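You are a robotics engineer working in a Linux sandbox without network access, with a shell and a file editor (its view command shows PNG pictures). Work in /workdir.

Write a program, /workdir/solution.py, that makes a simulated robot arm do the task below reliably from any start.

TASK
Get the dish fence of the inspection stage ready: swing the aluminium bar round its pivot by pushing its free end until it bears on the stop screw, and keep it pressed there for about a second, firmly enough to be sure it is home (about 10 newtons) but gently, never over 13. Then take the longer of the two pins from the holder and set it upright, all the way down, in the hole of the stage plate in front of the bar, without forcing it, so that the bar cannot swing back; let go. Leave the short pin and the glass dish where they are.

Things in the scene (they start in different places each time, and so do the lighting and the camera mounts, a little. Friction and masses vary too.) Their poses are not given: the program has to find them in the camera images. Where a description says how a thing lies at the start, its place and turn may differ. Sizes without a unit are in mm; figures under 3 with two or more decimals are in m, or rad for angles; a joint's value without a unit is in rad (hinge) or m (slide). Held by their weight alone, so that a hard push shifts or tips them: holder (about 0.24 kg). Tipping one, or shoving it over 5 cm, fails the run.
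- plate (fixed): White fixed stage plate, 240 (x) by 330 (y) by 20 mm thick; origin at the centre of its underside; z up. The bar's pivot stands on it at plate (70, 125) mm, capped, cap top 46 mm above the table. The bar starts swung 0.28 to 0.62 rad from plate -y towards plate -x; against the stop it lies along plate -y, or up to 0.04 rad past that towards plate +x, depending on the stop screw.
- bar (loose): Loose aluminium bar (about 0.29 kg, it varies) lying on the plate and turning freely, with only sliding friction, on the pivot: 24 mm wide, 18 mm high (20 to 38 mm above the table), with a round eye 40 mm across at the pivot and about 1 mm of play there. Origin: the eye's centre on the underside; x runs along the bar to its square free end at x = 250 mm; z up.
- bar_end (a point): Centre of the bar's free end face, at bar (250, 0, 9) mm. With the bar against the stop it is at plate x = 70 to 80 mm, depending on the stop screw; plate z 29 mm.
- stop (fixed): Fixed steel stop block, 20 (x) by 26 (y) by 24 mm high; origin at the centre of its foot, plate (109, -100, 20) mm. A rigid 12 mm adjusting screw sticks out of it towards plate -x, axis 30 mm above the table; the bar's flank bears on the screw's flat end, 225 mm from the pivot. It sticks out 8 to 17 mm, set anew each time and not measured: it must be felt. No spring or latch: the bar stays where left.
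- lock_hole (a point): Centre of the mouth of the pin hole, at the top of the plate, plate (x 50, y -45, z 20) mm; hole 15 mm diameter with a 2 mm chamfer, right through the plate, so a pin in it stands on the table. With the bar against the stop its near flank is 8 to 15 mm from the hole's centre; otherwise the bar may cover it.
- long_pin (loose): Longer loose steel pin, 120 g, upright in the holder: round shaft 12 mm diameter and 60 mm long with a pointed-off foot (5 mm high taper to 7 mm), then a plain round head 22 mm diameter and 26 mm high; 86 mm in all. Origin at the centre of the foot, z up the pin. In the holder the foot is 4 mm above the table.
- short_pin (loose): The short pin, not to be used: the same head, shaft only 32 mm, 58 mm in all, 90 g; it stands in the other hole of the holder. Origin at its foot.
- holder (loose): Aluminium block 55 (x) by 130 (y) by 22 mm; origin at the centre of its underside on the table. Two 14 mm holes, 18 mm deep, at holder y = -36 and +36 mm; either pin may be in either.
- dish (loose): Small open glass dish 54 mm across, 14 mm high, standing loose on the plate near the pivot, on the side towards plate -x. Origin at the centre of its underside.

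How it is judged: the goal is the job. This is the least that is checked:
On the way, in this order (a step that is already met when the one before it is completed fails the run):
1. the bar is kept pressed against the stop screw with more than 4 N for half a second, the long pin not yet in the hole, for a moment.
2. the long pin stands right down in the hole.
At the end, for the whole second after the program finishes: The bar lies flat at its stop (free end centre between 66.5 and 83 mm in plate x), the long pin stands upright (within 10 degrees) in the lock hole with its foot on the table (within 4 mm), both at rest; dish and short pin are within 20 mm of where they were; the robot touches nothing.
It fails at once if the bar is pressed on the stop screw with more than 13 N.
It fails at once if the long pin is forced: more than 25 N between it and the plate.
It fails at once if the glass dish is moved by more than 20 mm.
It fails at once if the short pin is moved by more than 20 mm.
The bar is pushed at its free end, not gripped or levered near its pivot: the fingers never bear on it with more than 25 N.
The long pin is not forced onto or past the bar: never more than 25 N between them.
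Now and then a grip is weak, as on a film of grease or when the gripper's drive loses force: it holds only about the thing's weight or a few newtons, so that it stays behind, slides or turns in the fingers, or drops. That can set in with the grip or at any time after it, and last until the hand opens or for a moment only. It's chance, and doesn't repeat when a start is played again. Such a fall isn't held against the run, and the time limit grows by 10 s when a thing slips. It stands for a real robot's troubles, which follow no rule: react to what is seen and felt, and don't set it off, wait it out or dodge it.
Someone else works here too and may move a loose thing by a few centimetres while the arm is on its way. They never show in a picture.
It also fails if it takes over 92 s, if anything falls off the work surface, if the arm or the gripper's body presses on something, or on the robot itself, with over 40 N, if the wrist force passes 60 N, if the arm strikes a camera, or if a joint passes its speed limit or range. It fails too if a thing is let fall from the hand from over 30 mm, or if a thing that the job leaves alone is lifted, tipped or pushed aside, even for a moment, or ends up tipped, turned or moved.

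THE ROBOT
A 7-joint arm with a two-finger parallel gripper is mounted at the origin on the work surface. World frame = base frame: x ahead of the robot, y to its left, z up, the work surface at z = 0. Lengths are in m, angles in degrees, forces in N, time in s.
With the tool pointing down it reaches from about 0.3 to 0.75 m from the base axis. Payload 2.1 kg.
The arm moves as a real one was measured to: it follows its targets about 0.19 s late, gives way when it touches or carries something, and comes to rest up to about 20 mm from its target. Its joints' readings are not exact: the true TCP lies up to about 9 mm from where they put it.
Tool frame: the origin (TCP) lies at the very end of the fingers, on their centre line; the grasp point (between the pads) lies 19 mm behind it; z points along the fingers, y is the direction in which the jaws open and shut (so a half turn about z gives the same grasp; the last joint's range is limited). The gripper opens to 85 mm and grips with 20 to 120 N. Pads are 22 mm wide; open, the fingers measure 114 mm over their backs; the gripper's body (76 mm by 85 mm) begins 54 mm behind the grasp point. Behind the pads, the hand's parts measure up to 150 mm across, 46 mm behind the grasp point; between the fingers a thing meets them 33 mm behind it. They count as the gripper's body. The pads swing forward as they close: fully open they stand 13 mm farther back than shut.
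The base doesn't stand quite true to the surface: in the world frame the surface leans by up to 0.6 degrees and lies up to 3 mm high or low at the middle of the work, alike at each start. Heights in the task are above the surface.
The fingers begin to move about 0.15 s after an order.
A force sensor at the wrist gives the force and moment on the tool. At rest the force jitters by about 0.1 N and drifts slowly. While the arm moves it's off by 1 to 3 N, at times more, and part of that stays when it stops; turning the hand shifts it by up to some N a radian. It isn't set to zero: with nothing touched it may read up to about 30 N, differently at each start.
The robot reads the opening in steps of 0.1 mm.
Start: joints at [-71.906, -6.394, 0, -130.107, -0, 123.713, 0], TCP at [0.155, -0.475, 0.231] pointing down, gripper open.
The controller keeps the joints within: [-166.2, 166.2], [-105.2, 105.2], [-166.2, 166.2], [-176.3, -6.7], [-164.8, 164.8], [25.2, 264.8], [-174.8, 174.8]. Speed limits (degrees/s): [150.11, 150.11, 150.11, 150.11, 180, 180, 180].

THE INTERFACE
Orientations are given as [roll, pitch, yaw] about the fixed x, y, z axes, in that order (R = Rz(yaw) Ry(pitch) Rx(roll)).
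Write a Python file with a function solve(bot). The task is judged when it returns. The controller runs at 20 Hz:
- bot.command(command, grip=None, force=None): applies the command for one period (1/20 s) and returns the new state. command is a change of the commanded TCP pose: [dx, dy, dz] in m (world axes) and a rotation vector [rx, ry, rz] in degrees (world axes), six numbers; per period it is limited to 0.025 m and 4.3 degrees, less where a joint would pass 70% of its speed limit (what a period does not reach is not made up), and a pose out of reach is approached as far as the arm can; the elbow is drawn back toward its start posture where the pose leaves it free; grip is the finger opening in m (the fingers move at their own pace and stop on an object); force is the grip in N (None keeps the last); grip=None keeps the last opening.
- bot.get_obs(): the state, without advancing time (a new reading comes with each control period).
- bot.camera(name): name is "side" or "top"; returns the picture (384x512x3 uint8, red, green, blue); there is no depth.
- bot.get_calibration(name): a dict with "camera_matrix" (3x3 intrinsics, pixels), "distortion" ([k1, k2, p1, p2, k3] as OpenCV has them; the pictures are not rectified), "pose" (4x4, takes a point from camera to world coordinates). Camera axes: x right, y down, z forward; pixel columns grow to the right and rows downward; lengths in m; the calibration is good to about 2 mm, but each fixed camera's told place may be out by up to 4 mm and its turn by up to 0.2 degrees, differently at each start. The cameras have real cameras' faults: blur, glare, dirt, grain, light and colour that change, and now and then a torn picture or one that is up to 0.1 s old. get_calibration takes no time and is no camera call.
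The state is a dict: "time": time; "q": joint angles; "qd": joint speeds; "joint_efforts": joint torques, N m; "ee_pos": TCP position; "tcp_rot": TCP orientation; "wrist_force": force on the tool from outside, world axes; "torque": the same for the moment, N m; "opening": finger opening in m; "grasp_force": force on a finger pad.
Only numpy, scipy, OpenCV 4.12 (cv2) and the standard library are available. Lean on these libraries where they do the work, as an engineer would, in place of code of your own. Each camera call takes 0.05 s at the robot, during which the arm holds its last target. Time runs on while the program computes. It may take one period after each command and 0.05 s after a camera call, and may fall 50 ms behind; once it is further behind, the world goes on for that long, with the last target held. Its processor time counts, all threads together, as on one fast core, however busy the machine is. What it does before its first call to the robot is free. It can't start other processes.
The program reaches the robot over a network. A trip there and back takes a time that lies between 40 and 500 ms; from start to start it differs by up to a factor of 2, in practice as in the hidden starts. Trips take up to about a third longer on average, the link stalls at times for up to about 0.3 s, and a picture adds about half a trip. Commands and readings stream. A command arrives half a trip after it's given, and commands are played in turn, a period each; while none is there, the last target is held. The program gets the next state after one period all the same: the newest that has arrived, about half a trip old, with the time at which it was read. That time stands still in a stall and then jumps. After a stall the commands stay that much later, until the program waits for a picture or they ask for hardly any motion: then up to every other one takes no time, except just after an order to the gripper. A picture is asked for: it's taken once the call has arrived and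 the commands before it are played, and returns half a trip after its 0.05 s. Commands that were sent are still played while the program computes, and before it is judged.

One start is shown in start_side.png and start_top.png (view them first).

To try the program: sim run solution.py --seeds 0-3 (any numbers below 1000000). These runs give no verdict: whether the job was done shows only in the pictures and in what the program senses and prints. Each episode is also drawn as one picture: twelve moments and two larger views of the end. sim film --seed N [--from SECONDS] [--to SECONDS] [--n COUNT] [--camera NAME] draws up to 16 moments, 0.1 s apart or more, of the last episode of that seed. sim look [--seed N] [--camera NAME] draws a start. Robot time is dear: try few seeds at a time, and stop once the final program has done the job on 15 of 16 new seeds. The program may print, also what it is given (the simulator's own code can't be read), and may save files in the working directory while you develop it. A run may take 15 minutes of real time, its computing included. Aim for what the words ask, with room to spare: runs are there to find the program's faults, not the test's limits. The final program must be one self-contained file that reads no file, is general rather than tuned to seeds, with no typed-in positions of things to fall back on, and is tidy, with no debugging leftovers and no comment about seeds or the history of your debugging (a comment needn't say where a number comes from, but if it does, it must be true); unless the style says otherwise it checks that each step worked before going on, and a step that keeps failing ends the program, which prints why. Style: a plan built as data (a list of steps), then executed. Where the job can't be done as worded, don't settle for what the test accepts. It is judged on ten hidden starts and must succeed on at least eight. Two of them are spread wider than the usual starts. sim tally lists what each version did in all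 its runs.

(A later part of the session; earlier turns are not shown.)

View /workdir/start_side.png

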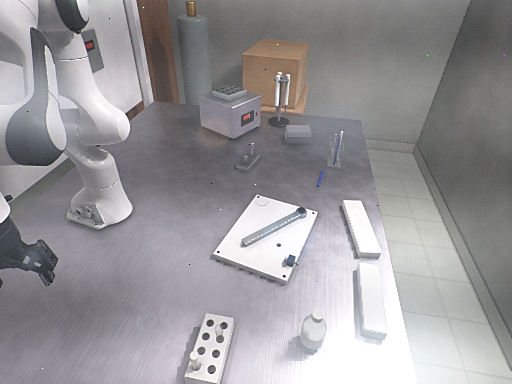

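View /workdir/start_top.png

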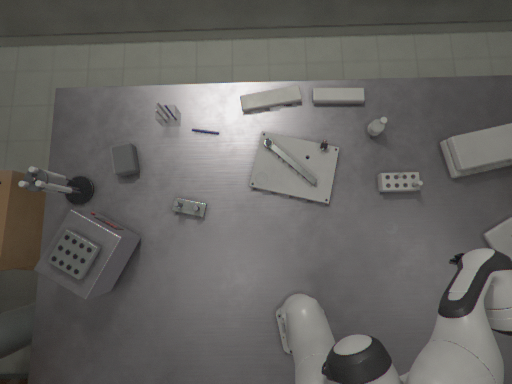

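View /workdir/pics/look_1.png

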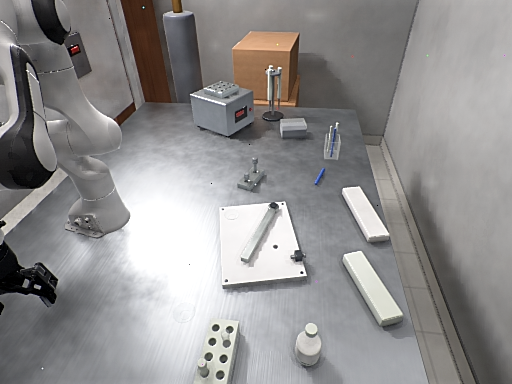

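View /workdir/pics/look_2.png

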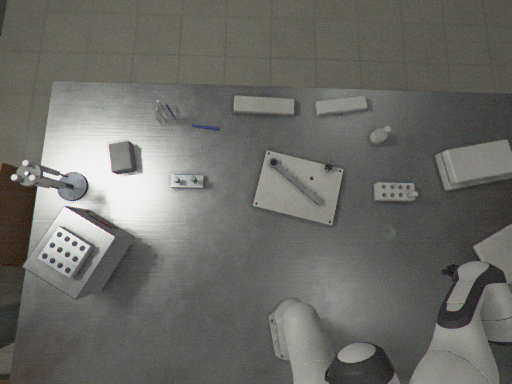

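```bash
cd /workdir; mkdir -p data; cat > cap.py <<'E'
import numpy as np, pickle, glob, time
def solve(bot):
    d={'cal':{n:bot.get_calibration(n) for n in('side','top')},'side':[],'top':[],'obs':bot.get_obs()}
    ts=[]
    for i in range(4):
        for n in('side','top'):
            d[n].append(bot.camera(n)); ts.append(bot.get_obs()['time'])
    k=len(glob.glob('data/s*.pkl'))
    import hashlib
    pickle.dump(d,open('data/s_%s.pkl'%hashlib.md5(d['cal']['top']['pose'].tobytes() if hasattr(d['cal']['top']['pose'],'tobytes') else str(d['cal']).encode()).hexdigest()[:6],'wb'))
    print(np.round(ts,2), np.round(np.array(d['cal']['top']['pose'])[:3,3],4))
    if k==0: print(d['cal'],d['obs'])
E
time sim run cap.py --seeds 0-15; ls -ltr data
```

```text
seed 0: ran (2.73 s)
  peaks (forces smoothed over 0.04 s; joint_speed as a share of its limit): {'wrist_N': 0.04, 'joint_speed': 0.0}
  printed:
    [0.13 0.32 0.49 0.68 0.85 1.02 1.2  1.38] [0.3173 0.1517 1.1781]
seed 1: ran (2.72 s)
  peaks (forces smoothed over 0.04 s; joint_speed as a share of its limit): {'wrist_N': 0.04, 'joint_speed': 0.0}
  printed:
    [0.13 0.31 0.48 0.67 0.84 1.02 1.19 1.38] [0.3022 0.1616 1.2007]
    {'side': {'camera_matrix': array([[313.448,   0.   , 255.484],
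           [  0.   , 313.032, 190.444],
           [  0.   ,   0.   ,   1.   ]]), 'distortion': array([-0.05131,  0.06301, -0.00028,  0.00131, -0.0217 ]), 'pose': array([[ 0.99054947,  0.06719721, -0.11956705,  0.64597299],
           [ 0.13539464, -0.61832847,  0.77416936, -0.72862592],
           [-0.0219097 , -0.78304178, -0.62158308,  0.7639521 ],
           [ 0.        ,  0.        ,  0.        ,  1.        ]])}, 'top': {'camera_matrix': array([[293.08 ,   0.   , 257.484],
           [  0.   , 293.168, 186.324],
           [  0.   ,   0.   ,   1.   ]]), 'distortion': array([-0.0326 ,  0.03686, -0.00016, -0.00024, -0.01284]), 'pose': array([[-0.01995227, -0.98418047,  0.17604181,  0.30223886],
           [-0.99980001,  0.01940099, -0.00485229,  0.16158772],
           [ 0.00136014, -0.17610342, -0.98437073,  1.20069512],
           [ 0.        ,  0.        ,  0.        ,  1.        ]])}} {'time': 0.0, 'q': array([-7.19059943e+01, -6.01215607e+00,  2.23234523e-04, -1.30069101e+02,
           -1.43036285e-04,  1.23718665e+02, -5.06192992e-04]), 'qd': array([-0.09299025, -0.01546185,  0.11273481,  0.08048559,  0.06317786,
            0.08381036,  0.04756928]), 'joint_efforts': array([  0.02828401, -27.93616431,  -0.07189985,  23.35025723,
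             0.66774103,   2.5437782 ,  -0.06071107]), 'ee_pos': array([ 0.15517486, -0.47492173,  0.22829159]), 'tcp_rot': array([179.9998611 ,   0.33827995, -71.90518678]), 'wrist_force': array([ 0.93897791, -6.16285296, -2.7726008 ]), 'torque': array([ 0.01875016, -0.0173054 ,  0.01707752]), 'grasp_force': 0.0, 'opening': 0.08537600000000001}
seed 2: ran (3.03 s)
  peaks (forces smoothed over 0.04 s; joint_speed as a share of its limit): {'wrist_N': 0.04, 'joint_speed': 0.0}
  printed:
    [0.17 0.38 0.6  0.81 1.03 1.25 1.47 1.68] [0.3119 0.1795 1.2037]
seed 3: ran (2.54 s)
  peaks (forces smoothed over 0.04 s; joint_speed as a share of its limit): {'wrist_N': 0.04, 'joint_speed': 0.0}
  printed:
    [0.12 0.28 0.43 0.59 0.74 0.9  1.06 1.21] [0.3252 0.1626 1.2051]
seed 4: ran (2.88 s)
  peaks (forces smoothed over 0.04 s; joint_speed as a share of its limit): {'wrist_N': 0.04, 'joint_speed': 0.0}
  printed:
    [0.15 0.34 0.54 0.73 0.93 1.12 1.32 1.52] [0.3029 0.1488 1.205 ]
seed 5: ran (2.73 s)
  peaks (forces smoothed over 0.04 s; joint_speed as a share of its limit): {'wrist_N': 0.04, 'joint_speed': 0.0}
  printed:
    [0.13 0.32 0.49 0.67 0.85 1.02 1.21 1.38] [0.3112 0.174  1.192 ]
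seed 6: ran (2.5 s)
  peaks (forces smoothed over 0.04 s; joint_speed as a share of its limit): {'wrist_N': 0.04, 'joint_speed': 0.0}
  printed:
    [0.12 0.27 0.42 0.57 0.72 0.87 1.02 1.17] [0.3392 0.1476 1.1931]
seed 7: ran (2.4 s)
  peaks (forces smoothed over 0.04 s; joint_speed as a share of its limit): {'wrist_N': 0.04, 'joint_speed': 0.0}
  printed:
    [0.11 0.25 0.39 0.52 0.67 0.8  0.94 1.08] [0.2995 0.1531 1.1842]
seed 8: ran (2.67 s)
  peaks (forces smoothed over 0.04 s; joint_speed as a share of its limit): {'wrist_N': 0.04, 'joint_speed': 0.0}
  printed:
    [0.13 0.3  0.48 0.64 0.81 0.98 1.15 1.32] [0.3332 0.1716 1.1949]
seed 9: ran (2.85 s)
  peaks (forces smoothed over 0.04 s; joint_speed as a share of its limit): {'wrist_N': 0.04, 'joint_speed': 0.0}
  printed:
    [0.14 0.34 0.53 0.72 0.92 1.12 1.31 1.5 ] [0.3103 0.1604 1.2044]
seed 10: ran (2.78 s)
  peaks (forces smoothed over 0.04 s; joint_speed as a share of its limit): {'wrist_N': 0.04, 'joint_speed': 0.0}
  printed:
    [0.14 0.32 0.51 0.69 0.88 1.06 1.24 1.43] [0.3379 0.1538 1.2106]
seed 11: ran (2.41 s)
  peaks (forces smoothed over 0.04 s; joint_speed as a share of its limit): {'wrist_N': 0.04, 'joint_speed': 0.0}
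  printed:
    [0.12 0.25 0.39 0.52 0.67 0.8  0.94 1.08] [0.3092 0.1542 1.2105]
seed 12: ran (2.61 s)
  peaks (forces smoothed over 0.04 s; joint_speed as a share of its limit): {'wrist_N': 0.04, 'joint_speed': 0.0}
  printed:
    [0.12 0.29 0.46 0.62 0.78 0.94 1.11 1.27] [0.3218 0.1686 1.1937]
seed 13: ran (2.85 s)
  peaks (forces smoothed over 0.04 s; joint_speed as a share of its limit): {'wrist_N': 0.04, 'joint_speed': 0.0}
  printed:
    [0.14 0.34 0.53 0.72 0.92 1.12 1.31 1.5 ] [0.3355 0.1587 1.2057]
seed 14: ran (2.92 s)
  peaks (forces smoothed over 0.04 s; joint_speed as a share of its limit): {'wrist_N': 0.04, 'joint_speed': 0.0}
  printed:
    [0.15 0.35 0.56 0.76 0.96 1.16 1.36 1.57] [0.3326 0.16   1.1972]
seed 15: ran (2.43 s)
  peaks (forces smoothed over 0.04 s; joint_speed as a share of its limit): {'wrist_N': 0.04, 'joint_speed': 0.0}
  printed:
    [0.12 0.26 0.39 0.54 0.68 0.82 0.96 1.1 ] [0.3075 0.1665 1.2045]
16 run
total 73792
-rw-r--r-- 1 agent agent 4720496 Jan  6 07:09 s_14df84.pkl
-rw-r--r-- 1 agent agent 4720496 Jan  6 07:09 s_8fdad7.pkl
-rw-r--r-- 1 agent agent 4720496 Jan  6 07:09 s_137adb.pkl
-rw-r--r-- 1 agent agent 4720496 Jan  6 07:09 s_a6a264.pkl
-rw-r--r-- 1 agent agent 4720496 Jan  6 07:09 s_7789bb.pkl
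-rw-r--r-- 1 agent agent 4720496 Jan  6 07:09 s_004542.pkl
-rw-r--r-- 1 agent agent 4720496 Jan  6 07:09 s_dfd672.pkl
-rw-r--r-- 1 agent agent 4720496 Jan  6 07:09 s_42863c.pkl
-rw-r--r-- 1 agent agent 4720496 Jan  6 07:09 s_121553.pkl
-rw-r--r-- 1 agent agent 4720496 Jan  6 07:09 s_3ec6c8.pkl
-rw-r--r-- 1 agent agent 4720496 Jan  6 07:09 s_b359be.pkl
-rw-r--r-- 1 agent agent 4720496 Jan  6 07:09 s_42f823.pkl
-rw-r--r-- 1 agent agent 4720496 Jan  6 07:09 s_30fcae.pkl
-rw-r--r-- 1 agent agent 4720496 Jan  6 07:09 s_1de324.pkl
-rw-r--r-- 1 agent agent 4720496 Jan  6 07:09 s_5e2e1e.pkl
-rw-r--r-- 1 agent agent 4720496 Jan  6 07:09 s_da4ba7.pkl

real	0m36.848s
user	0m0.019s
sys	0m0.009s
```

```bash
cd /workdir; cat > ren.py <<'E'
import pickle,glob,numpy as np,os
xs=[(0.3173,0.1517),(0.3022,0.1616),(0.3119,0.1795),(0.3252,0.1626),(0.3029,0.1488),(0.3112,0.174),(0.3392,0.1476),(0.2995,0.1531),(0.3332,0.1716),(0.3103,0.1604),(0.3379,0.1538),(0.3092,0.1542),(0.3218,0.1686),(0.3355,0.1587),(0.3326,0.16),(0.3075,0.1665)]
for f in glob.glob('data/s_*.pkl'):
    d=pickle.load(open(f,'rb'));p=d['cal']['top']['pose'][:2,3]
    i=np.argmin(np.linalg.norm(np.array(xs)-p,axis=1)); os.rename(f,f'data/d{i}.pkl')
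E
python3 ren.py; cat > dv.py <<'E'
import pickle,numpy as np,cv2
def load(i): return pickle.load(open(f'data/d{i}.pkl','rb'))
def proj(c,P):
    T=np.linalg.inv(c['pose']);P=np.asarray(P,float)
    uv,_=cv2.projectPoints(P.reshape(-1,3),cv2.Rodrigues(T[:3,:3])[0],T[:3,3],c['camera_matrix'],c['distortion'])
    return uv.reshape(P.shape[:-1]+(2,))
def ortho(img,c,x0,x1,y0,y1,z,res):
    X,Y=np.meshgrid(np.arange(x1,x0,-res),np.arange(y1,y0,-res),indexing='ij')
    uv=proj(c,np.stack([X,Y,0*X+z],-1)).astype(np.float32)
    return cv2.remap(img,uv[...,0],uv[...,1],cv2.INTER_CUBIC)
E
python3 -c "
from dv import *
for n in ('top','side'):
  L=[]
  for i in range(16):
    d=load(i);im=np.mean(d[n],0).astype(np.uint8)
    L.append(ortho(im,d['cal'][n],.28,.8,-.3,.6,.02,.002))
  cv2.imwrite(n+'.png',np.vstack([np.hstack(L[k:k+4]) for k in range(0,16,4)])[...,::-1])
"
```

View /workdir/top.png

View /workdir/side.png

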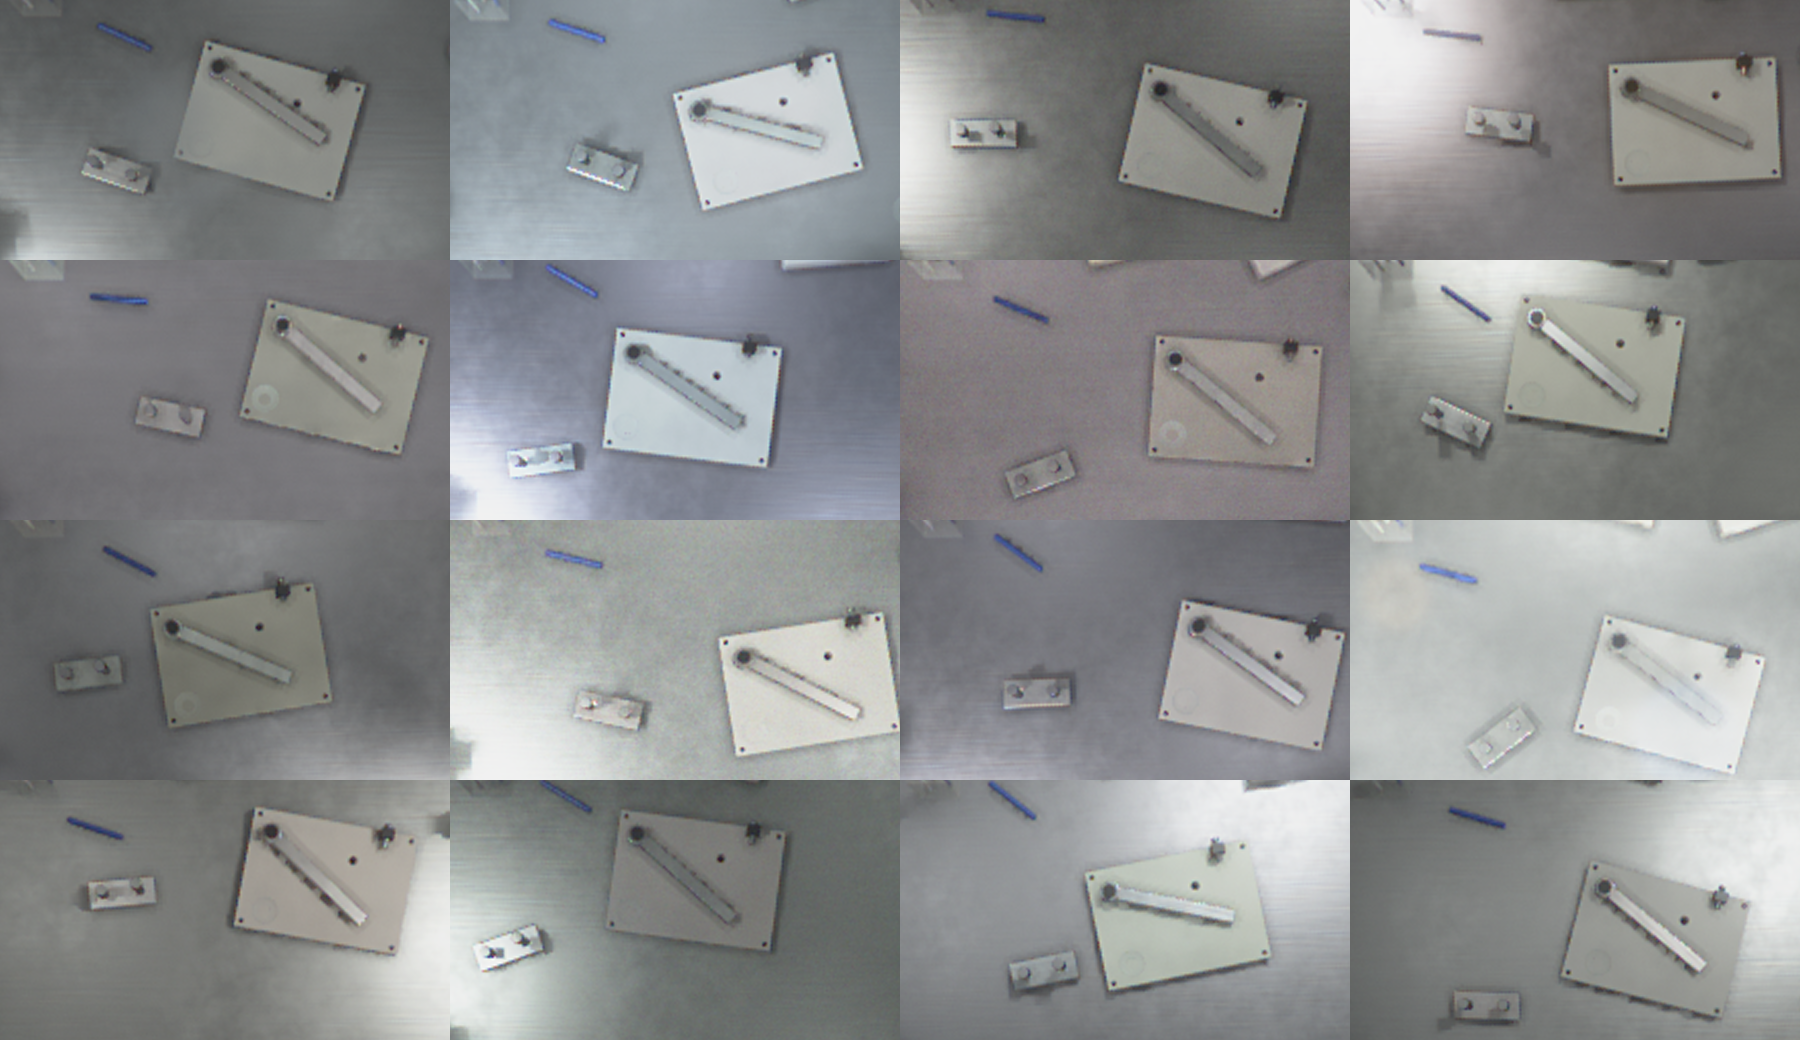

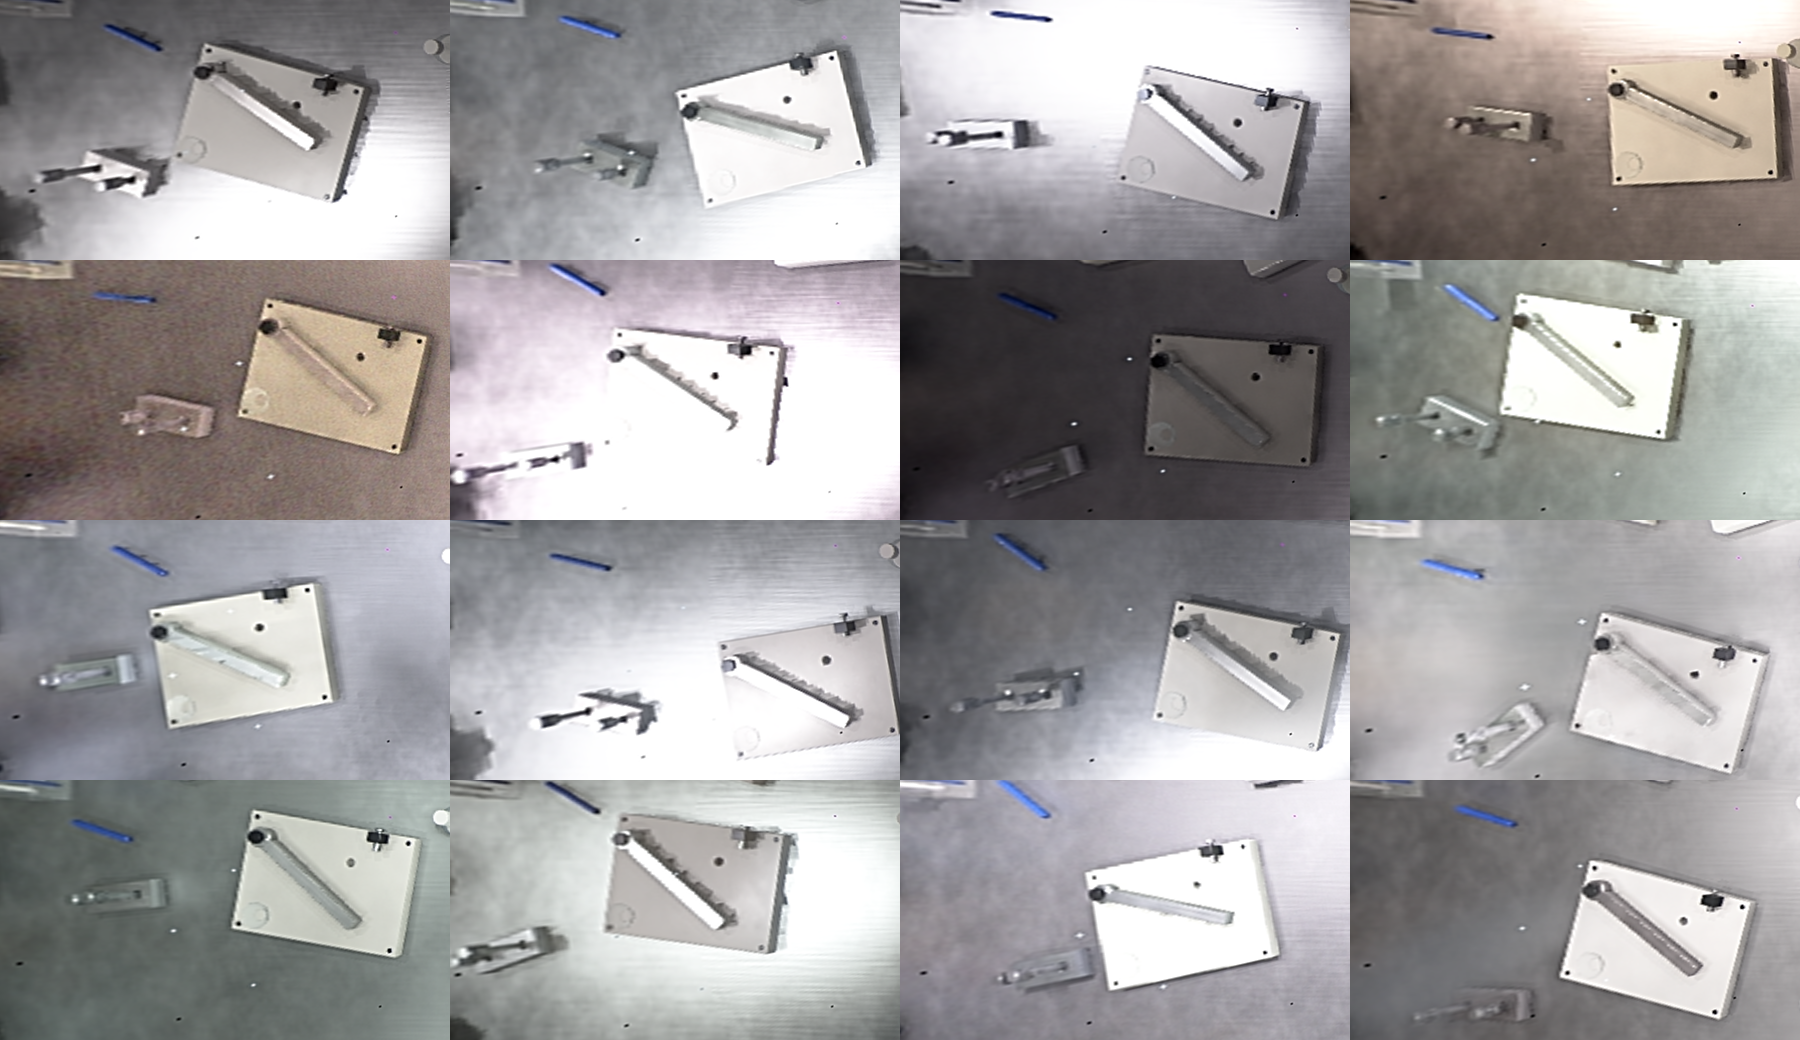

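```bash
cd /workdir; cat > v1.py <<'E'
from dv import *
H=[(117,170),(152,166),(84,133),(150,125),(170,156),(91,200),(140,212),(106,162),(88,153),(160,189),(136,173),(153,216),(122,112),(60,168),(144,191),(136,226)]
HP=[(0.8-v*.002,0.6-u*.002) for u,v in H]
if __name__=='__main__':
  L=[]
  for i in range(16):
    d=load(i);t=[]
    for n in('top','side'):
        u,v=proj(d['cal'][n],[*HP[i],.035]).astype(int)
        im=np.mean(d[n],0)[v-22:v+22,u-22:u+22]
        im=(im-im.min())/(im.max()-im.min())*255
        t.append(cv2.resize(im.astype(np.uint8),None,fx=5,fy=5,interpolation=cv2.INTER_CUBIC))
    L.append(np.hstack(t))
  cv2.imwrite('z.png',np.vstack([np.hstack(L[k:k+4]) for k in range(0,16,4)])[...,::-1])
E
python3 v1.py
```

View /workdir/z.png

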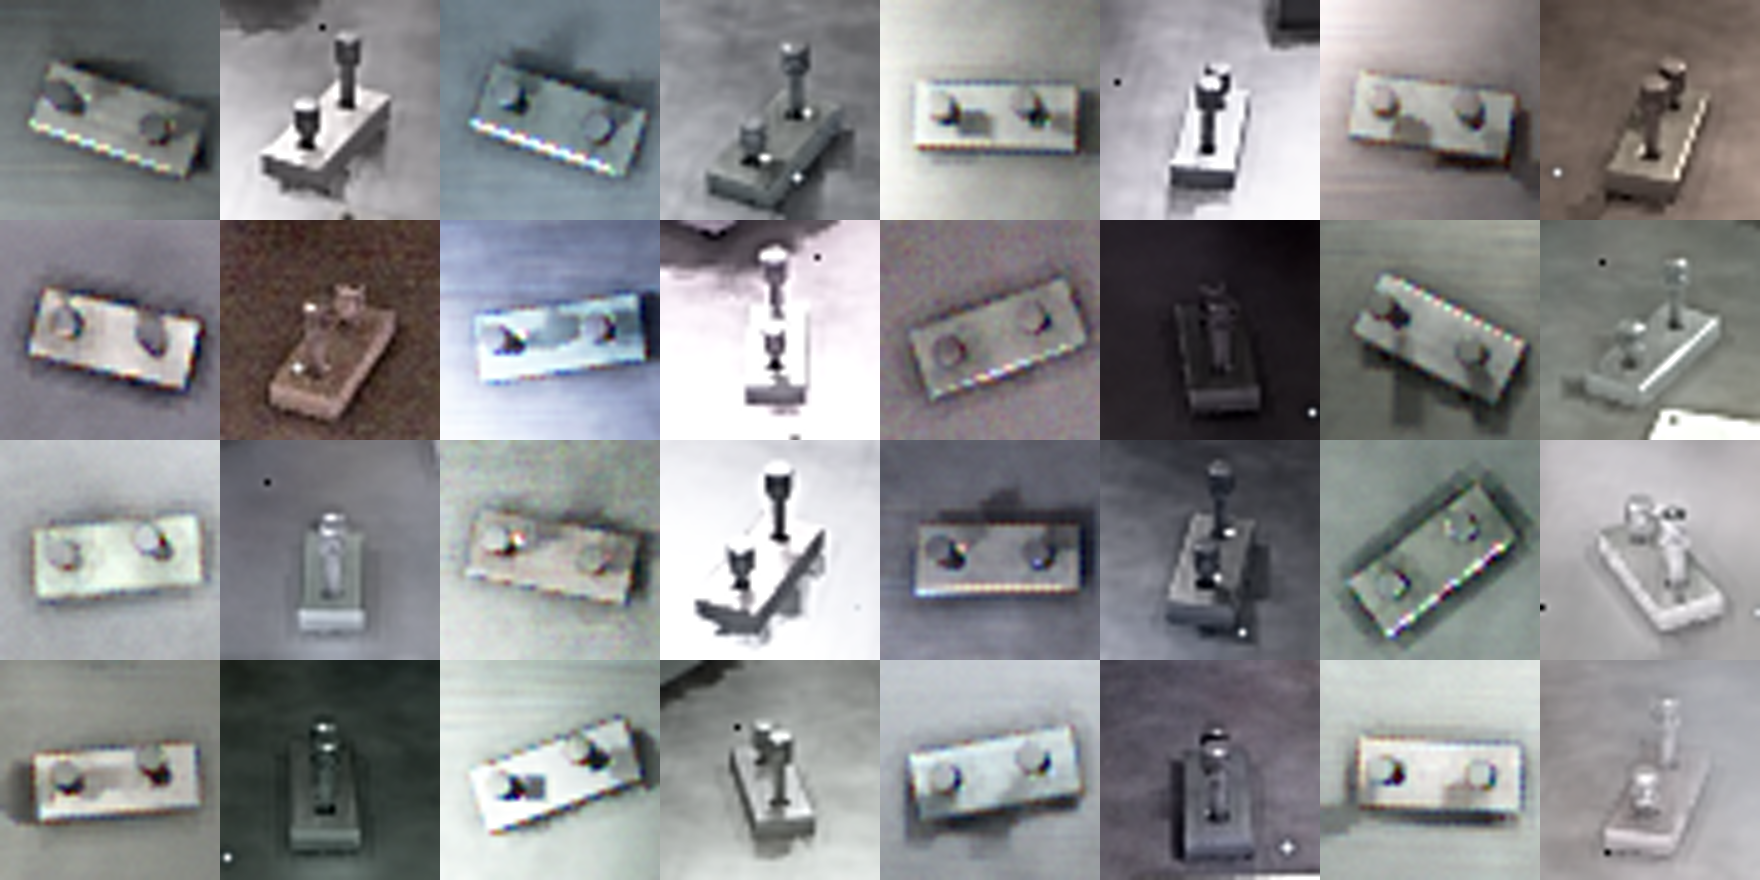

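```bash
cd /workdir; cat > vis.py <<'E'
import numpy as np
import cv2
from scipy.optimize import least_squares, minimize
from scipy.spatial.transform import Rotation

cv2.setNumThreads(1)

# ---------------------------------------------------------------- sizes (m)
PLATE_HALF, PLATE_TOP = (0.120, 0.165), 0.020
SCREWS = [(sx * 0.108, sy * 0.153, PLATE_TOP) for sx in (-1, 1) for sy in (-1, 1)]
HOLE = np.array([0.050, -0.045, PLATE_TOP])
PIVOT = np.array([0.070, 0.125, PLATE_TOP])
CAP, STOP = (0.070, 0.125, 0.046), (0.109, -0.100, 0.044)
BAR_LENGTH, BAR_HALF, BAR_TOP = 0.250, 0.012, 0.038
HOLDER_HALF, HOLDER_TOP, HOLDER_PITCH, HOLDER_FLOOR = (0.0275, 0.065), 0.022, 0.036, 0.004
LONG_SHAFT, SHORT_SHAFT, SHAFT_R, HEAD_R, HEAD = 0.060, 0.032, 0.006, 0.011, 0.026
WORK_AREA = (0.20, 0.86, -0.50, 0.66)
UP = np.array([0.0, 0.0, 1.0])


class Failure(Exception):
    """A step did not work."""


def rot_z(angle):
    c, s = np.cos(angle), np.sin(angle)
    return np.array([[c, -s, 0.0], [s, c, 0.0], [0.0, 0.0, 1.0]])


def place(pose, points):
    """World coordinates of points given in a frame (x, y, yaw) on the table."""
    return np.asarray(points, float) @ rot_z(pose[2]).T + [pose[0], pose[1], 0.0]


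def unit(v):
    return v / np.linalg.norm(v)


# ------------------------------------------------------------------- vision
class Camera:
    def __init__(self, calibration):
        self.K = np.array(calibration["camera_matrix"], float)
        self.dist = np.array(calibration["distortion"], float)
        pose = np.array(calibration["pose"], float)
        self.R, self.origin = pose[:3, :3], pose[:3, 3].copy()

    def project(self, points):
        p = (np.asarray(points, float) - self.origin) @ self.R
        x, y = p[..., 0] / p[..., 2], p[..., 1] / p[..., 2]
        k1, k2, p1, p2, k3 = self.dist
        r2 = x * x + y * y
        k = 1 + r2 * (k1 + r2 * (k2 + r2 * k3))
        u = x * k + 2 * p1 * x * y + p2 * (r2 + 2 * x * x)
        v = y * k + 2 * p2 * x * y + p1 * (r2 + 2 * y * y)
        return np.stack([u * self.K[0, 0] + self.K[0, 2], v * self.K[1, 1] + self.K[1, 2]], -1)

    def plan_view(self, image, area, z, step):
        """The picture laid on the plane at height z: rows run along x, columns along y."""
        x, y = np.meshgrid(np.arange(area[0], area[1], step), np.arange(area[2], area[3], step), indexing="ij")
        uv = self.project(np.stack([x, y, np.full_like(x, z)], -1)).astype(np.float32)
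        return cv2.remap(image, uv[..., 0], uv[..., 1], cv2.INTER_LINEAR, borderMode=cv2.BORDER_REPLICATE)

    def sample(self, image, points):
        uv = self.project(points).astype(np.float32)
        return cv2.remap(image, uv[..., 0], uv[..., 1], cv2.INTER_LINEAR, borderMode=cv2.BORDER_REPLICATE)


def log_grey(image):
    return np.log(image.mean(2) + 10.0).astype(np.float32)


def shifted(image, offset):
    """image(p + offset), the offset in (row, column) cells."""
    move = np.array([[1, 0, -round(offset[1])], [0, 1, -round(offset[0])]], np.float32)
    return cv2.warpAffine(image, move, image.shape[::-1], flags=cv2.INTER_NEAREST)


def darkness(grey, size):
    kernel = cv2.getStructuringElement(cv2.MORPH_ELLIPSE, (size, size))
    return cv2.morphologyEx(cv2.GaussianBlur(grey, (0, 0), 0.6), cv2.MORPH_BLACKHAT, kernel)


def dark_spot(dark, uv, reach):
    """Centre and depth of the dark spot near a pixel."""
    v, u = np.mgrid[-6:7, -6:7] + np.round(uv[::-1]).astype(int)[:, None, None]
    patch = dark[v.clip(0, dark.shape[0] - 1), u.clip(0, dark.shape[1] - 1)]
    depth = 0.0
    for _ in range(4):
        near = patch * np.clip(reach + 0.5 - np.hypot(u - uv[0], v - uv[1]), 0, 1)
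        depth = near.max()
        weight = np.maximum(near - 0.3 * depth, 1e-9)
        uv = np.array([(weight * u).sum(), (weight * v).sum()]) / weight.sum()
    return uv, depth


def search_plate(cam, image):
    """Rough plate pose, from the pattern of its dark screws, hole, cap and stop."""
    step = 0.003
    grey = log_grey(image)
    small, large = darkness(grey, 7), darkness(grey, 15)
    marks = [(p, small) for p in SCREWS + [HOLE]] + [(p, large) for p in (CAP, STOP)]
    maps = [np.sqrt(cv2.GaussianBlur(cam.plan_view(dark, WORK_AREA, p[2], step), (0, 0), 1.2).clip(0, 0.25))
            for p, dark in marks]
    best = (-1.0, None)
    for yaw in np.radians(np.arange(-60, 60.1, 1.5)):
        votes = np.array([shifted(m, (rot_z(yaw) @ p)[:2] / step) for m, (p, _) in zip(maps, marks)])
        score = np.log(votes + 0.1).sum(0)
        i, j = np.unravel_index(score.argmax(), score.shape)
        if best[1] is None or score[i, j] > best[0]:
            best = (score[i, j], np.array([WORK_AREA[0] + i * step, WORK_AREA[2] + j * step, yaw]))
    return best[1]


def fit_plate(cam, image, pose):
    """Plate pose from the screws and the hole, and how many of those five agree with it."""
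    dark = darkness(log_grey(image), 7)
    marks = np.array(SCREWS + [HOLE])
    for reach in (3.0, 2.2):
        spots = [dark_spot(dark, uv, reach) for uv in cam.project(place(pose, marks))]
        seen = np.array([uv for uv, _ in spots])
        clear = np.array([depth > 0.04 for _, depth in spots])

        def error(p):
            return ((cam.project(place(p, marks)) - seen) * clear[:, None]).ravel()

        pose = least_squares(error, pose, loss="cauchy", f_scale=0.4, x_scale=[0.003, 0.003, 0.02]).x
    return pose, int((clear & (np.linalg.norm(error(pose).reshape(-1, 2), axis=1) < 1.0)).sum())


def box_faces(cam, pose, x, y, z):
    """The faces of an upright box that the camera sees."""
    ring = np.array([(x[0], y[0]), (x[1], y[0]), (x[1], y[1]), (x[0], y[1])])
    low, high = (place(pose, np.c_[ring, np.full(4, h)]) for h in z)
    faces = []
    for a in range(4):
        b = (a + 1) % 4
        if np.cross(low[b] - low[a], UP) @ (cam.origin - low[a]) > 0:
            faces.append(np.array([low[a], low[b], high[b], high[a]]))
    return faces + [high]


CIRCLE = np.array([(np.cos(a), np.sin(a)) for a in np.linspace(0, 2 * np.pi, 16, endpoint=False)])


def pin_faces(foot, shaft, axis=UP, sunk=0.0):
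    """Shaft, head and head top of a pin, as point clouds with convex outlines."""
    across = unit(np.cross(axis, [0.3, 0.5, 0.01] if abs(axis[2]) > 0.7 else UP))
    ring = CIRCLE @ np.array([across, np.cross(axis, across)])

    def solid(*sections):
        return np.vstack([foot + axis * along + ring * radius for along, radius in sections])

    tip = [(sunk, SHAFT_R)] if sunk else [(0.0, 0.0035), (0.005, SHAFT_R)]
    return [solid(*tip, (shaft, SHAFT_R)), solid((shaft, HEAD_R), (shaft + HEAD, HEAD_R)),
            solid((shaft + HEAD, HEAD_R))]


class Patch:
    """Part of a picture, to be explained by a smooth background and evenly coloured faces."""
    FINE = 4

    def __init__(self, cam, image, points, margin):
        uv = cam.project(points)
        self.cam = cam
        self.low = np.maximum(np.floor(uv.min(0) - margin).astype(int), 0)
        high = np.minimum(np.ceil(uv.max(0) + margin).astype(int), image.shape[1::-1])
        part = np.sqrt(image[self.low[1]:high[1], self.low[0]:high[0]])
        self.shape = part.shape[:2]
        self.pixels = cv2.GaussianBlur(part, (0, 0), 0.5).reshape(-1, 3).astype(float)
        v, u = (g.ravel() for g in np.mgrid[-1:1:self.shape[0] * 1j, -1:1:self.shape[1] * 1j])
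        self.smooth = np.array([np.ones_like(u), u, v, u * u, u * v, v * v])
        self.plain = self.residual(self.smooth)

    def residual(self, basis):
        colours = np.linalg.solve(basis @ basis.T + 1e-3 * np.eye(len(basis)), basis @ self.pixels)
        return np.sqrt(((self.pixels - basis.T @ colours) ** 2).sum(1) + 0.05).sum()

    def misfit(self, faces):
        """Share of the contrast that the faces, listed back to front, leave unexplained."""
        labels = np.zeros((self.shape[0] * self.FINE, self.shape[1] * self.FINE), np.uint8)
        for k, face in enumerate(faces, 1):
            uv = (self.cam.project(face) - self.low + 0.5) * self.FINE - 0.5
            cv2.fillConvexPoly(labels, cv2.convexHull(np.round(uv * 16).astype(np.int32)), k, shift=4)
        masks = [cv2.GaussianBlur(cv2.resize((labels == k).astype(np.float32), self.shape[::-1],
                                             interpolation=cv2.INTER_AREA), (0, 0), 0.7).ravel()
                 for k in range(1, len(faces) + 1)]
        return self.residual(np.vstack([self.smooth, masks])) / self.plain


def polish(cost, start, scale, evaluations=70):
    start = np.asarray(start, float)
    simplex = np.vstack([start, start + np.diag(scale)])
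    found = minimize(cost, start, method="Nelder-Mead",
                     options=dict(initial_simplex=simplex, maxfev=evaluations, xatol=2e-4, fatol=1e-4))
    return found.x, found.fun


def bar_pose(plate, swing):
    return np.array([*place(plate, PIVOT)[:2], plate[2] - np.pi / 2 - swing])


def find_bar(cams, images, plate):
    """The bar's swing from its stop position, from the straight edges along its flanks."""
    swings = np.arange(-0.10, 0.85, 0.004)
    along = np.linspace(0.06, 0.24, 40)
    total = np.zeros(len(swings))
    for name, cam in cams.items():
        grey = log_grey(images[name])

        def line(offset, z):
            points = np.c_[along, np.full(40, offset), np.full(40, z)]
            return cam.sample(grey, np.array([place(bar_pose(plate, s), points) for s in swings]))

        for side in (-1, 1):
            edge = line(side * (BAR_HALF - 0.002), BAR_TOP) - line(side * (BAR_HALF + 0.002), BAR_TOP)
            strength = np.abs(np.median(edge, 1))
            total += np.sqrt(strength + 1e-3)
    return swings[total.argmax()]


def search_holder(cam, image, plate, count=4):
    """Likely holder poses: rectangles of its size that are brighter than what surrounds them."""
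    step = 0.003
    grey = cv2.GaussianBlur(cam.plan_view(log_grey(image), WORK_AREA, HOLDER_TOP, step), (0, 0), 0.8)
    gx, gy = np.gradient(grey)
    best, best_yaw = np.full(grey.shape, -1.0, np.float32), np.zeros(grey.shape)
    for yaw in np.radians(np.arange(-90, 90, 6)):
        axes = rot_z(yaw)[:2, :2].T
        score = 0.0
        for a in (0, 1):
            slope = (gx * float(axes[a, 0]) + gy * float(axes[a, 1])).clip(-0.04, 0.04)
            kernel = np.zeros((45, 45), np.float32)
            end = axes[1 - a][::-1] * 0.9 * HOLDER_HALF[1 - a] / step
            cv2.line(kernel, np.round(22 - end).astype(int), np.round(22 + end).astype(int), 1.0)
            side = cv2.filter2D(slope, -1, kernel / kernel.sum())
            for sign in (-1, 1):
                score = score + np.sqrt(np.maximum(-sign * shifted(side, sign * axes[a] * HOLDER_HALF[a] / step), 0))
        best_yaw[score > best] = yaw
        best = np.maximum(best, score)
    x, y = np.mgrid[:grey.shape[0], :grey.shape[1]] * step + np.array(WORK_AREA[::2])[:, None, None]
    on_plate = np.abs(np.stack([x - plate[0], y - plate[1]], -1) @ rot_z(plate[2])[:2, :2]) < np.add(PLATE_HALF, 0.02)
    best[on_plate.all(-1) | (np.hypot(x, y) > 0.8)] = -1
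    poses = []
    for _ in range(count):
        at = np.unravel_index(best.argmax(), best.shape)
        poses.append(np.array([x[at], y[at], best_yaw[at]]))
        print('   cand',poses[-1].round(3),round(float(best[at]),3),end='')
        best[np.hypot(x - x[at], y - y[at]) < 0.05] = -1
    print()
    return poses


def holder_faces(cam, pose, long_side):
    """The holder with the long pin in the hole at long_side (+1 or -1) of its y axis."""
    faces = box_faces(cam, pose, (-HOLDER_HALF[0], HOLDER_HALF[0]), (-HOLDER_HALF[1], HOLDER_HALF[1]), (0, HOLDER_TOP))
    pins = [(place(pose, (0, s * HOLDER_PITCH, HOLDER_FLOOR)), LONG_SHAFT if s == long_side else SHORT_SHAFT)
            for s in (-1, 1)]
    for foot, shaft in sorted(pins, key=lambda pin: -np.linalg.norm(pin[0] - cam.origin)):
        faces += pin_faces(foot, shaft, sunk=HOLDER_TOP - HOLDER_FLOOR)
    return faces


def holder_patch(cam, image, pose):
    return Patch(cam, image, np.vstack(holder_faces(cam, pose, 1) + holder_faces(cam, pose, -1)), 5)
E
cat > t1.py <<'E'
from dv import load
from vis import *
from v1 import HP
import time
S=[]
for i in range(16):
    d=load(i);cams={n:Camera(d['cal'][n]) for n in('top','side')};ims={n:np.median(d[n][:3],0).astype(np.float32) for n in cams}
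    t=time.process_time()
    p0=search_plate(cams['top'],ims['top']);t1=time.process_time()
    p,n=fit_plate(cams['top'],ims['top'],p0);ps,ns=fit_plate(cams['side'],ims['side'],p)
    sw=find_bar(cams,ims,p);t2=time.process_time()
    print(i,p.round(3),n,ns,((ps-p)*1000).round(1),round(sw,3),[round(find_bar({n:cams[n]},ims,q),3) for n,q in(('top',p),('side',ps))],np.round(HP[i],3))
    hs=search_holder(cams['top'],ims['top'],p);t3=time.process_time()
    h=hs[0]
    for n in cams:
        P=holder_patch(cams[n],ims[n],h)
        for s in(1,-1):
            q,f=polish(lambda q:P.misfit(holder_faces(cams[n],q,s)),h,[.003,.003,.04])
            print('    ',n,s,(q*1000).round(1),round(f,3),end='')
        print()
    if i==0:print(t1-t,t2-t1,t3-t2,time.process_time()-t3)
    dark=darkness(log_grey(ims['top']),7)
    M=np.array(SCREWS+[HOLE]);uv=cams['top'].project(place(p,M));r=[]
    for m,u in zip(M,uv):
        s=dark_spot(dark,u,2.2)[0]
        r.append(least_squares(lambda x:cams['top'].project(place(p,[*x,.02]))-s,m[:2]).x)
    S.append(r)
print(np.mean(S,0)*1000,np.std(S,0)*1000)
E
python3 t1.py
```

```text
0 [ 0.559  0.062 -0.272] 5 5 [-4.4  1.9  0.7] 0.36 [np.float64(0.328), np.float64(0.332)] [0.46  0.366]
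   cand [ 0.458  0.367 -0.314] 0.768   cand [ 0.494 -0.407  0.   ] 0.729   cand [ 0.494 -0.485  0.   ] 0.531   cand [ 0.539 -0.452  1.466] 0.497
     top 1 [ 456.1  366.5 -311.1] 0.698     top -1 [ 454.9  365.1 -316.6] 0.715
     side 1 [ 453.5  367.7 -325.9] 0.541     side -1 [ 453.6  367.  -327.8] 0.591
0.132981122 0.049100657999999964 0.2946570070000001 0.22597156399999996
1 [ 0.538 -0.035  0.253] 5 5 [ 4.  -6.  -3.2] 0.48 [np.float64(0.512), np.float64(0.504)] [0.468 0.296]
   cand [ 0.464  0.295 -0.314] 0.783   cand [ 0.485 -0.401  0.   ] 0.732   cand [ 0.524 -0.368 -1.466] 0.511   cand [ 0.515 -0.443  0.   ] 0.505
     top 1 [ 468.5  291.9 -343.2] 0.802     top -1 [ 468.8  292.3 -343.1] 0.816
     side 1 [ 482.2  276.4 -339. ] 0.695     side -1 [ 480.3  278.5 -353.1] 0.708
2 [ 0.519 -0.025 -0.228] 5 5 [-2.4  5.   0.7] 0.5 [np.float64(0.464), np.float64(0.472)] [0.534 0.432]
   cand [0.533 0.433 0.   ] 0.775   cand [ 0.497 -0.41   0.   ] 0.733   cand [ 0.497 -0.488  0.   ] 0.534   cand [ 0.539 -0.377 -1.571] 0.5
     top 1 [533.2 431.7   3.1] 0.664     top -1 [533.7 432.4  -9.3] 0.657
     side 1 [531.9 434.4  -6.9] 0.548     side -1 [531.  434.6   4. ] 0.446
3 [ 0.558 -0.089  0.047] 5 5 [-0.6  5.3 -2.7] 0.476 [np.float64(0.468), np.float64(0.476)] [0.55 0.3 ]
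   cand [ 0.554  0.301 -0.105] 0.733   cand [ 0.491 -0.413  0.   ] 0.73   cand [ 0.707 -0.371  0.419] 0.57   cand [ 0.494 -0.341  0.   ] 0.552
     top 1 [ 550.3  299.9 -145.9] 0.668     top -1 [ 550.9  300.4 -148.5] 0.667
     side 1 [ 555.2  297.2 -156.7] 0.679     side -1 [ 554.7  297.4 -127. ] 0.611
4 [ 0.568 -0.068 -0.239] 5 5 [0.7 4.  6. ] 0.492 [np.float64(0.48), np.float64(0.492)] [0.488 0.26 ]
   cand [ 0.485  0.259 -0.209] 0.795   cand [ 0.512 -0.413  0.   ] 0.734   cand [ 0.383 -0.365  1.361] 0.529   cand [ 0.512 -0.488  0.   ] 0.526
     top 1 [ 484.8  258.9 -213.5] 0.548     top -1 [ 485.1  258.7 -218.2] 0.54
     side 1 [ 485.7  270.  -204.9] 0.666     side -1 [ 486.1  270.2 -206. ] 0.653
5 [ 0.526  0.117 -0.122] 5 5 [-0.2  4.7  3.3] 0.472 [np.float64(0.492), np.float64(0.456)] [0.4   0.418]
   cand [0.401 0.418 0.105] 0.733   cand [ 0.488 -0.407  0.   ] 0.726   cand [ 0.488 -0.485  0.   ] 0.526   cand [ 0.446  0.379 -1.571] 0.507
     top 1 [399.8 415.8 135.3] 0.726     top -1 [399.3 415.3 135.1] 0.731
     side 1 [398.2 421.8 125. ] 0.671     side -1 [400.2 420.5 111.7] 0.713
6 [ 0.519 -0.07  -0.066] 5 5 [ 1.   8.2 -6.1] 0.62 [np.float64(0.628), np.float64(0.552)] [0.376 0.32 ]
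   cand [0.371 0.319 0.419] 0.765   cand [ 0.518 -0.419  0.   ] 0.7   cand [ 0.47  -0.389 -1.466] 0.519   cand [ 0.479 -0.452 -1.571] 0.514
     top 1 [370.3 315.5 360.1] 0.782     top -1 [370.2 316.6 357.3] 0.783
     side 1 [368.4 330.3 408.9] 0.811     side -1 [375.8 334.1 324.5] 0.782
7 [ 0.59   0.113 -0.15 ] 5 5 [-2.3  5.5 -1.6] 0.544 [np.float64(0.536), np.float64(0.52)] [0.476 0.388]
   cand [ 0.476  0.388 -0.419] 0.777   cand [ 0.491 -0.413  0.   ] 0.73   cand [ 0.533 -0.383 -1.571] 0.535   cand [ 0.491 -0.488  0.   ] 0.532
     top 1 [ 474.4  389.1 -417.6] 0.644     top -1 [ 473.8  388.  -425.6] 0.65
     side 1 [ 479.1  374.7 -450. ] 0.867     side -1 [ 478.5  373.5 -467.6] 0.866
8 [0.531 0.119 0.159] 5 5 [-2.   0.3  2.1] 0.56 [np.float64(0.556), np.float64(0.408)] [0.494 0.424]
   cand [0.494 0.424 0.105] 0.795   cand [ 0.488 -0.41   0.   ] 0.733   cand [ 0.488 -0.491  0.   ] 0.553   cand [ 0.533 -0.38  -1.466] 0.528
     top 1 [492.4 422.5 121.6] 0.564     top -1 [492.5 422.8 137.2] 0.554
     side 1 [495.2 429.3  85.5] 0.758     side -1 [494.6 429.5  75.9] 0.737
9 [ 0.472 -0.119  0.154] 5 5 [-8.3  2.9  5.1] 0.616 [np.float64(0.616), np.float64(0.608)] [0.422 0.28 ]
   cand [ 0.419  0.283 -0.209] 0.721   cand [ 0.494 -0.404  0.   ] 0.711   cand [ 0.494 -0.455  0.   ] 0.528   cand [ 0.539 -0.38   1.466] 0.514
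     top 1 [ 417.4  280.6 -165.6] 0.846     top -1 [ 416.6  280.5 -154.4] 0.836
     side 1 [ 411.3  285.2 -210.2] 0.363     side -1 [ 411.   285.8 -203.6] 0.452
10 [ 0.49  -0.103 -0.2  ] 5 5 [-2.1 10.   5. ] 0.468 [np.float64(0.424), np.float64(0.428)] [0.454 0.328]
   cand [0.452 0.328 0.   ] 0.783   cand [ 0.488 -0.41   0.   ] 0.731   cand [ 0.494 -0.347 -0.209] 0.56   cand [ 0.485 -0.488  0.   ] 0.52
     top 1 [453.  325.7  49.7] 0.614     top -1 [452.6 325.5  38.8] 0.634
     side 1 [452.  335.9  51. ] 0.726     side -1 [453.8 329.8  26. ] 0.755
11 [ 0.452 -0.038 -0.263] 5 5 [ 3.1  5.9 -1.4] 0.404 [np.float64(0.4), np.float64(0.404)] [0.368 0.294]
   cand [0.362 0.295 0.628] 0.689   cand [ 0.485 -0.41   0.   ] 0.663   cand [ 0.488 -0.488  0.   ] 0.467   cand [ 0.527 -0.38  -1.466] 0.453
     top 1 [363.4 291.8 655.5] 0.834     top -1 [364.1 291.9 652.7] 0.84
     side 1 [355.6 302.4 700.5] 0.895     side -1 [354.6 302.2 689.1] 0.877
12 [ 0.599 -0.051 -0.182] 5 5 [-5.2  4.8  6.5] 0.596 [np.float64(0.584), np.float64(0.584)] [0.576 0.356]
   cand [0.575 0.358 0.105] 0.793   cand [ 0.497 -0.41   0.   ] 0.555   cand [ 0.776  0.076 -1.361] 0.532   cand [ 0.638  0.421 -1.047] 0.523
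     top 1 [574.9 355.8 110.1] 0.603     top -1 [574.6 355.7 100.3] 0.559
     side 1 [595.1 353.5 285.1] 0.886     side -1 [596.2 349.4 244.9] 0.891
13 [ 0.6    0.11  -0.133] 5 5 [-5.7  4.6 -0.9] 0.64 [np.float64(0.588), np.float64(0.588)] [0.464 0.48 ]
   cand [ 0.494 -0.41   0.   ] 0.719   cand [0.464 0.484 0.314] 0.653   cand [ 0.491 -0.488  0.   ] 0.529   cand [ 0.536 -0.374 -1.571] 0.504
     top 1 [ 491.1 -407.1   21.4] 0.828     top -1 [ 490.3 -410.    -4.2] 0.81
     side 1 [ 492.9 -403.8    3.6] 0.925     side -1 [ 492.6 -414.3  -17.2] 0.913
14 [0.531 0.045 0.206] 5 4 [ 0.1 -2.8 -2.1] 0.396 [np.float64(0.4), np.float64(0.404)] [0.418 0.312]
   cand [0.419 0.313 0.209] 0.796   cand [ 0.491 -0.413  0.   ] 0.737   cand [ 0.491 -0.485  0.   ] 0.547   cand [ 0.533 -0.38  -1.571] 0.547
     top 1 [417.9 310.3 226.1] 0.702     top -1 [418.  312.2 219.6] 0.697
     side 1 [412.9 318.  261.6] 0.808     side -1 [410.2 321.6 268. ] 0.811
15 [ 0.482 -0.011 -0.253] 5 5 [-1.4  2.7 -3.4] 0.428 [np.float64(0.432), np.float64(0.44)] [0.348 0.328]
   cand [0.35  0.328 0.   ] 0.776   cand [ 0.491 -0.413  0.   ] 0.721   cand [ 0.353  0.385 -0.105] 0.499   cand [ 0.452 -0.374  1.361] 0.496
     top 1 [349.6 327.1  18.8] 0.722     top -1 [348.7 326.9 -61.8] 0.759
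     side 1 [339.5 334.3 122.5] 0.905     side -1 [345.9 338.7 -10.8] 0.891
[[-108.10266325 -153.65716784]
 [-108.09418279  153.41311563]
 [ 108.56089202 -153.62622124]
 [ 108.37871597  153.28182345]
 [  49.10630226  -44.38040312]] [[0.23368574 0.47913686]
 [0.23508819 0.39968356]
 [0.35799727 0.44144225]
 [0.26797503 0.37490177]
 [0.67750364 0.64340567]]
```

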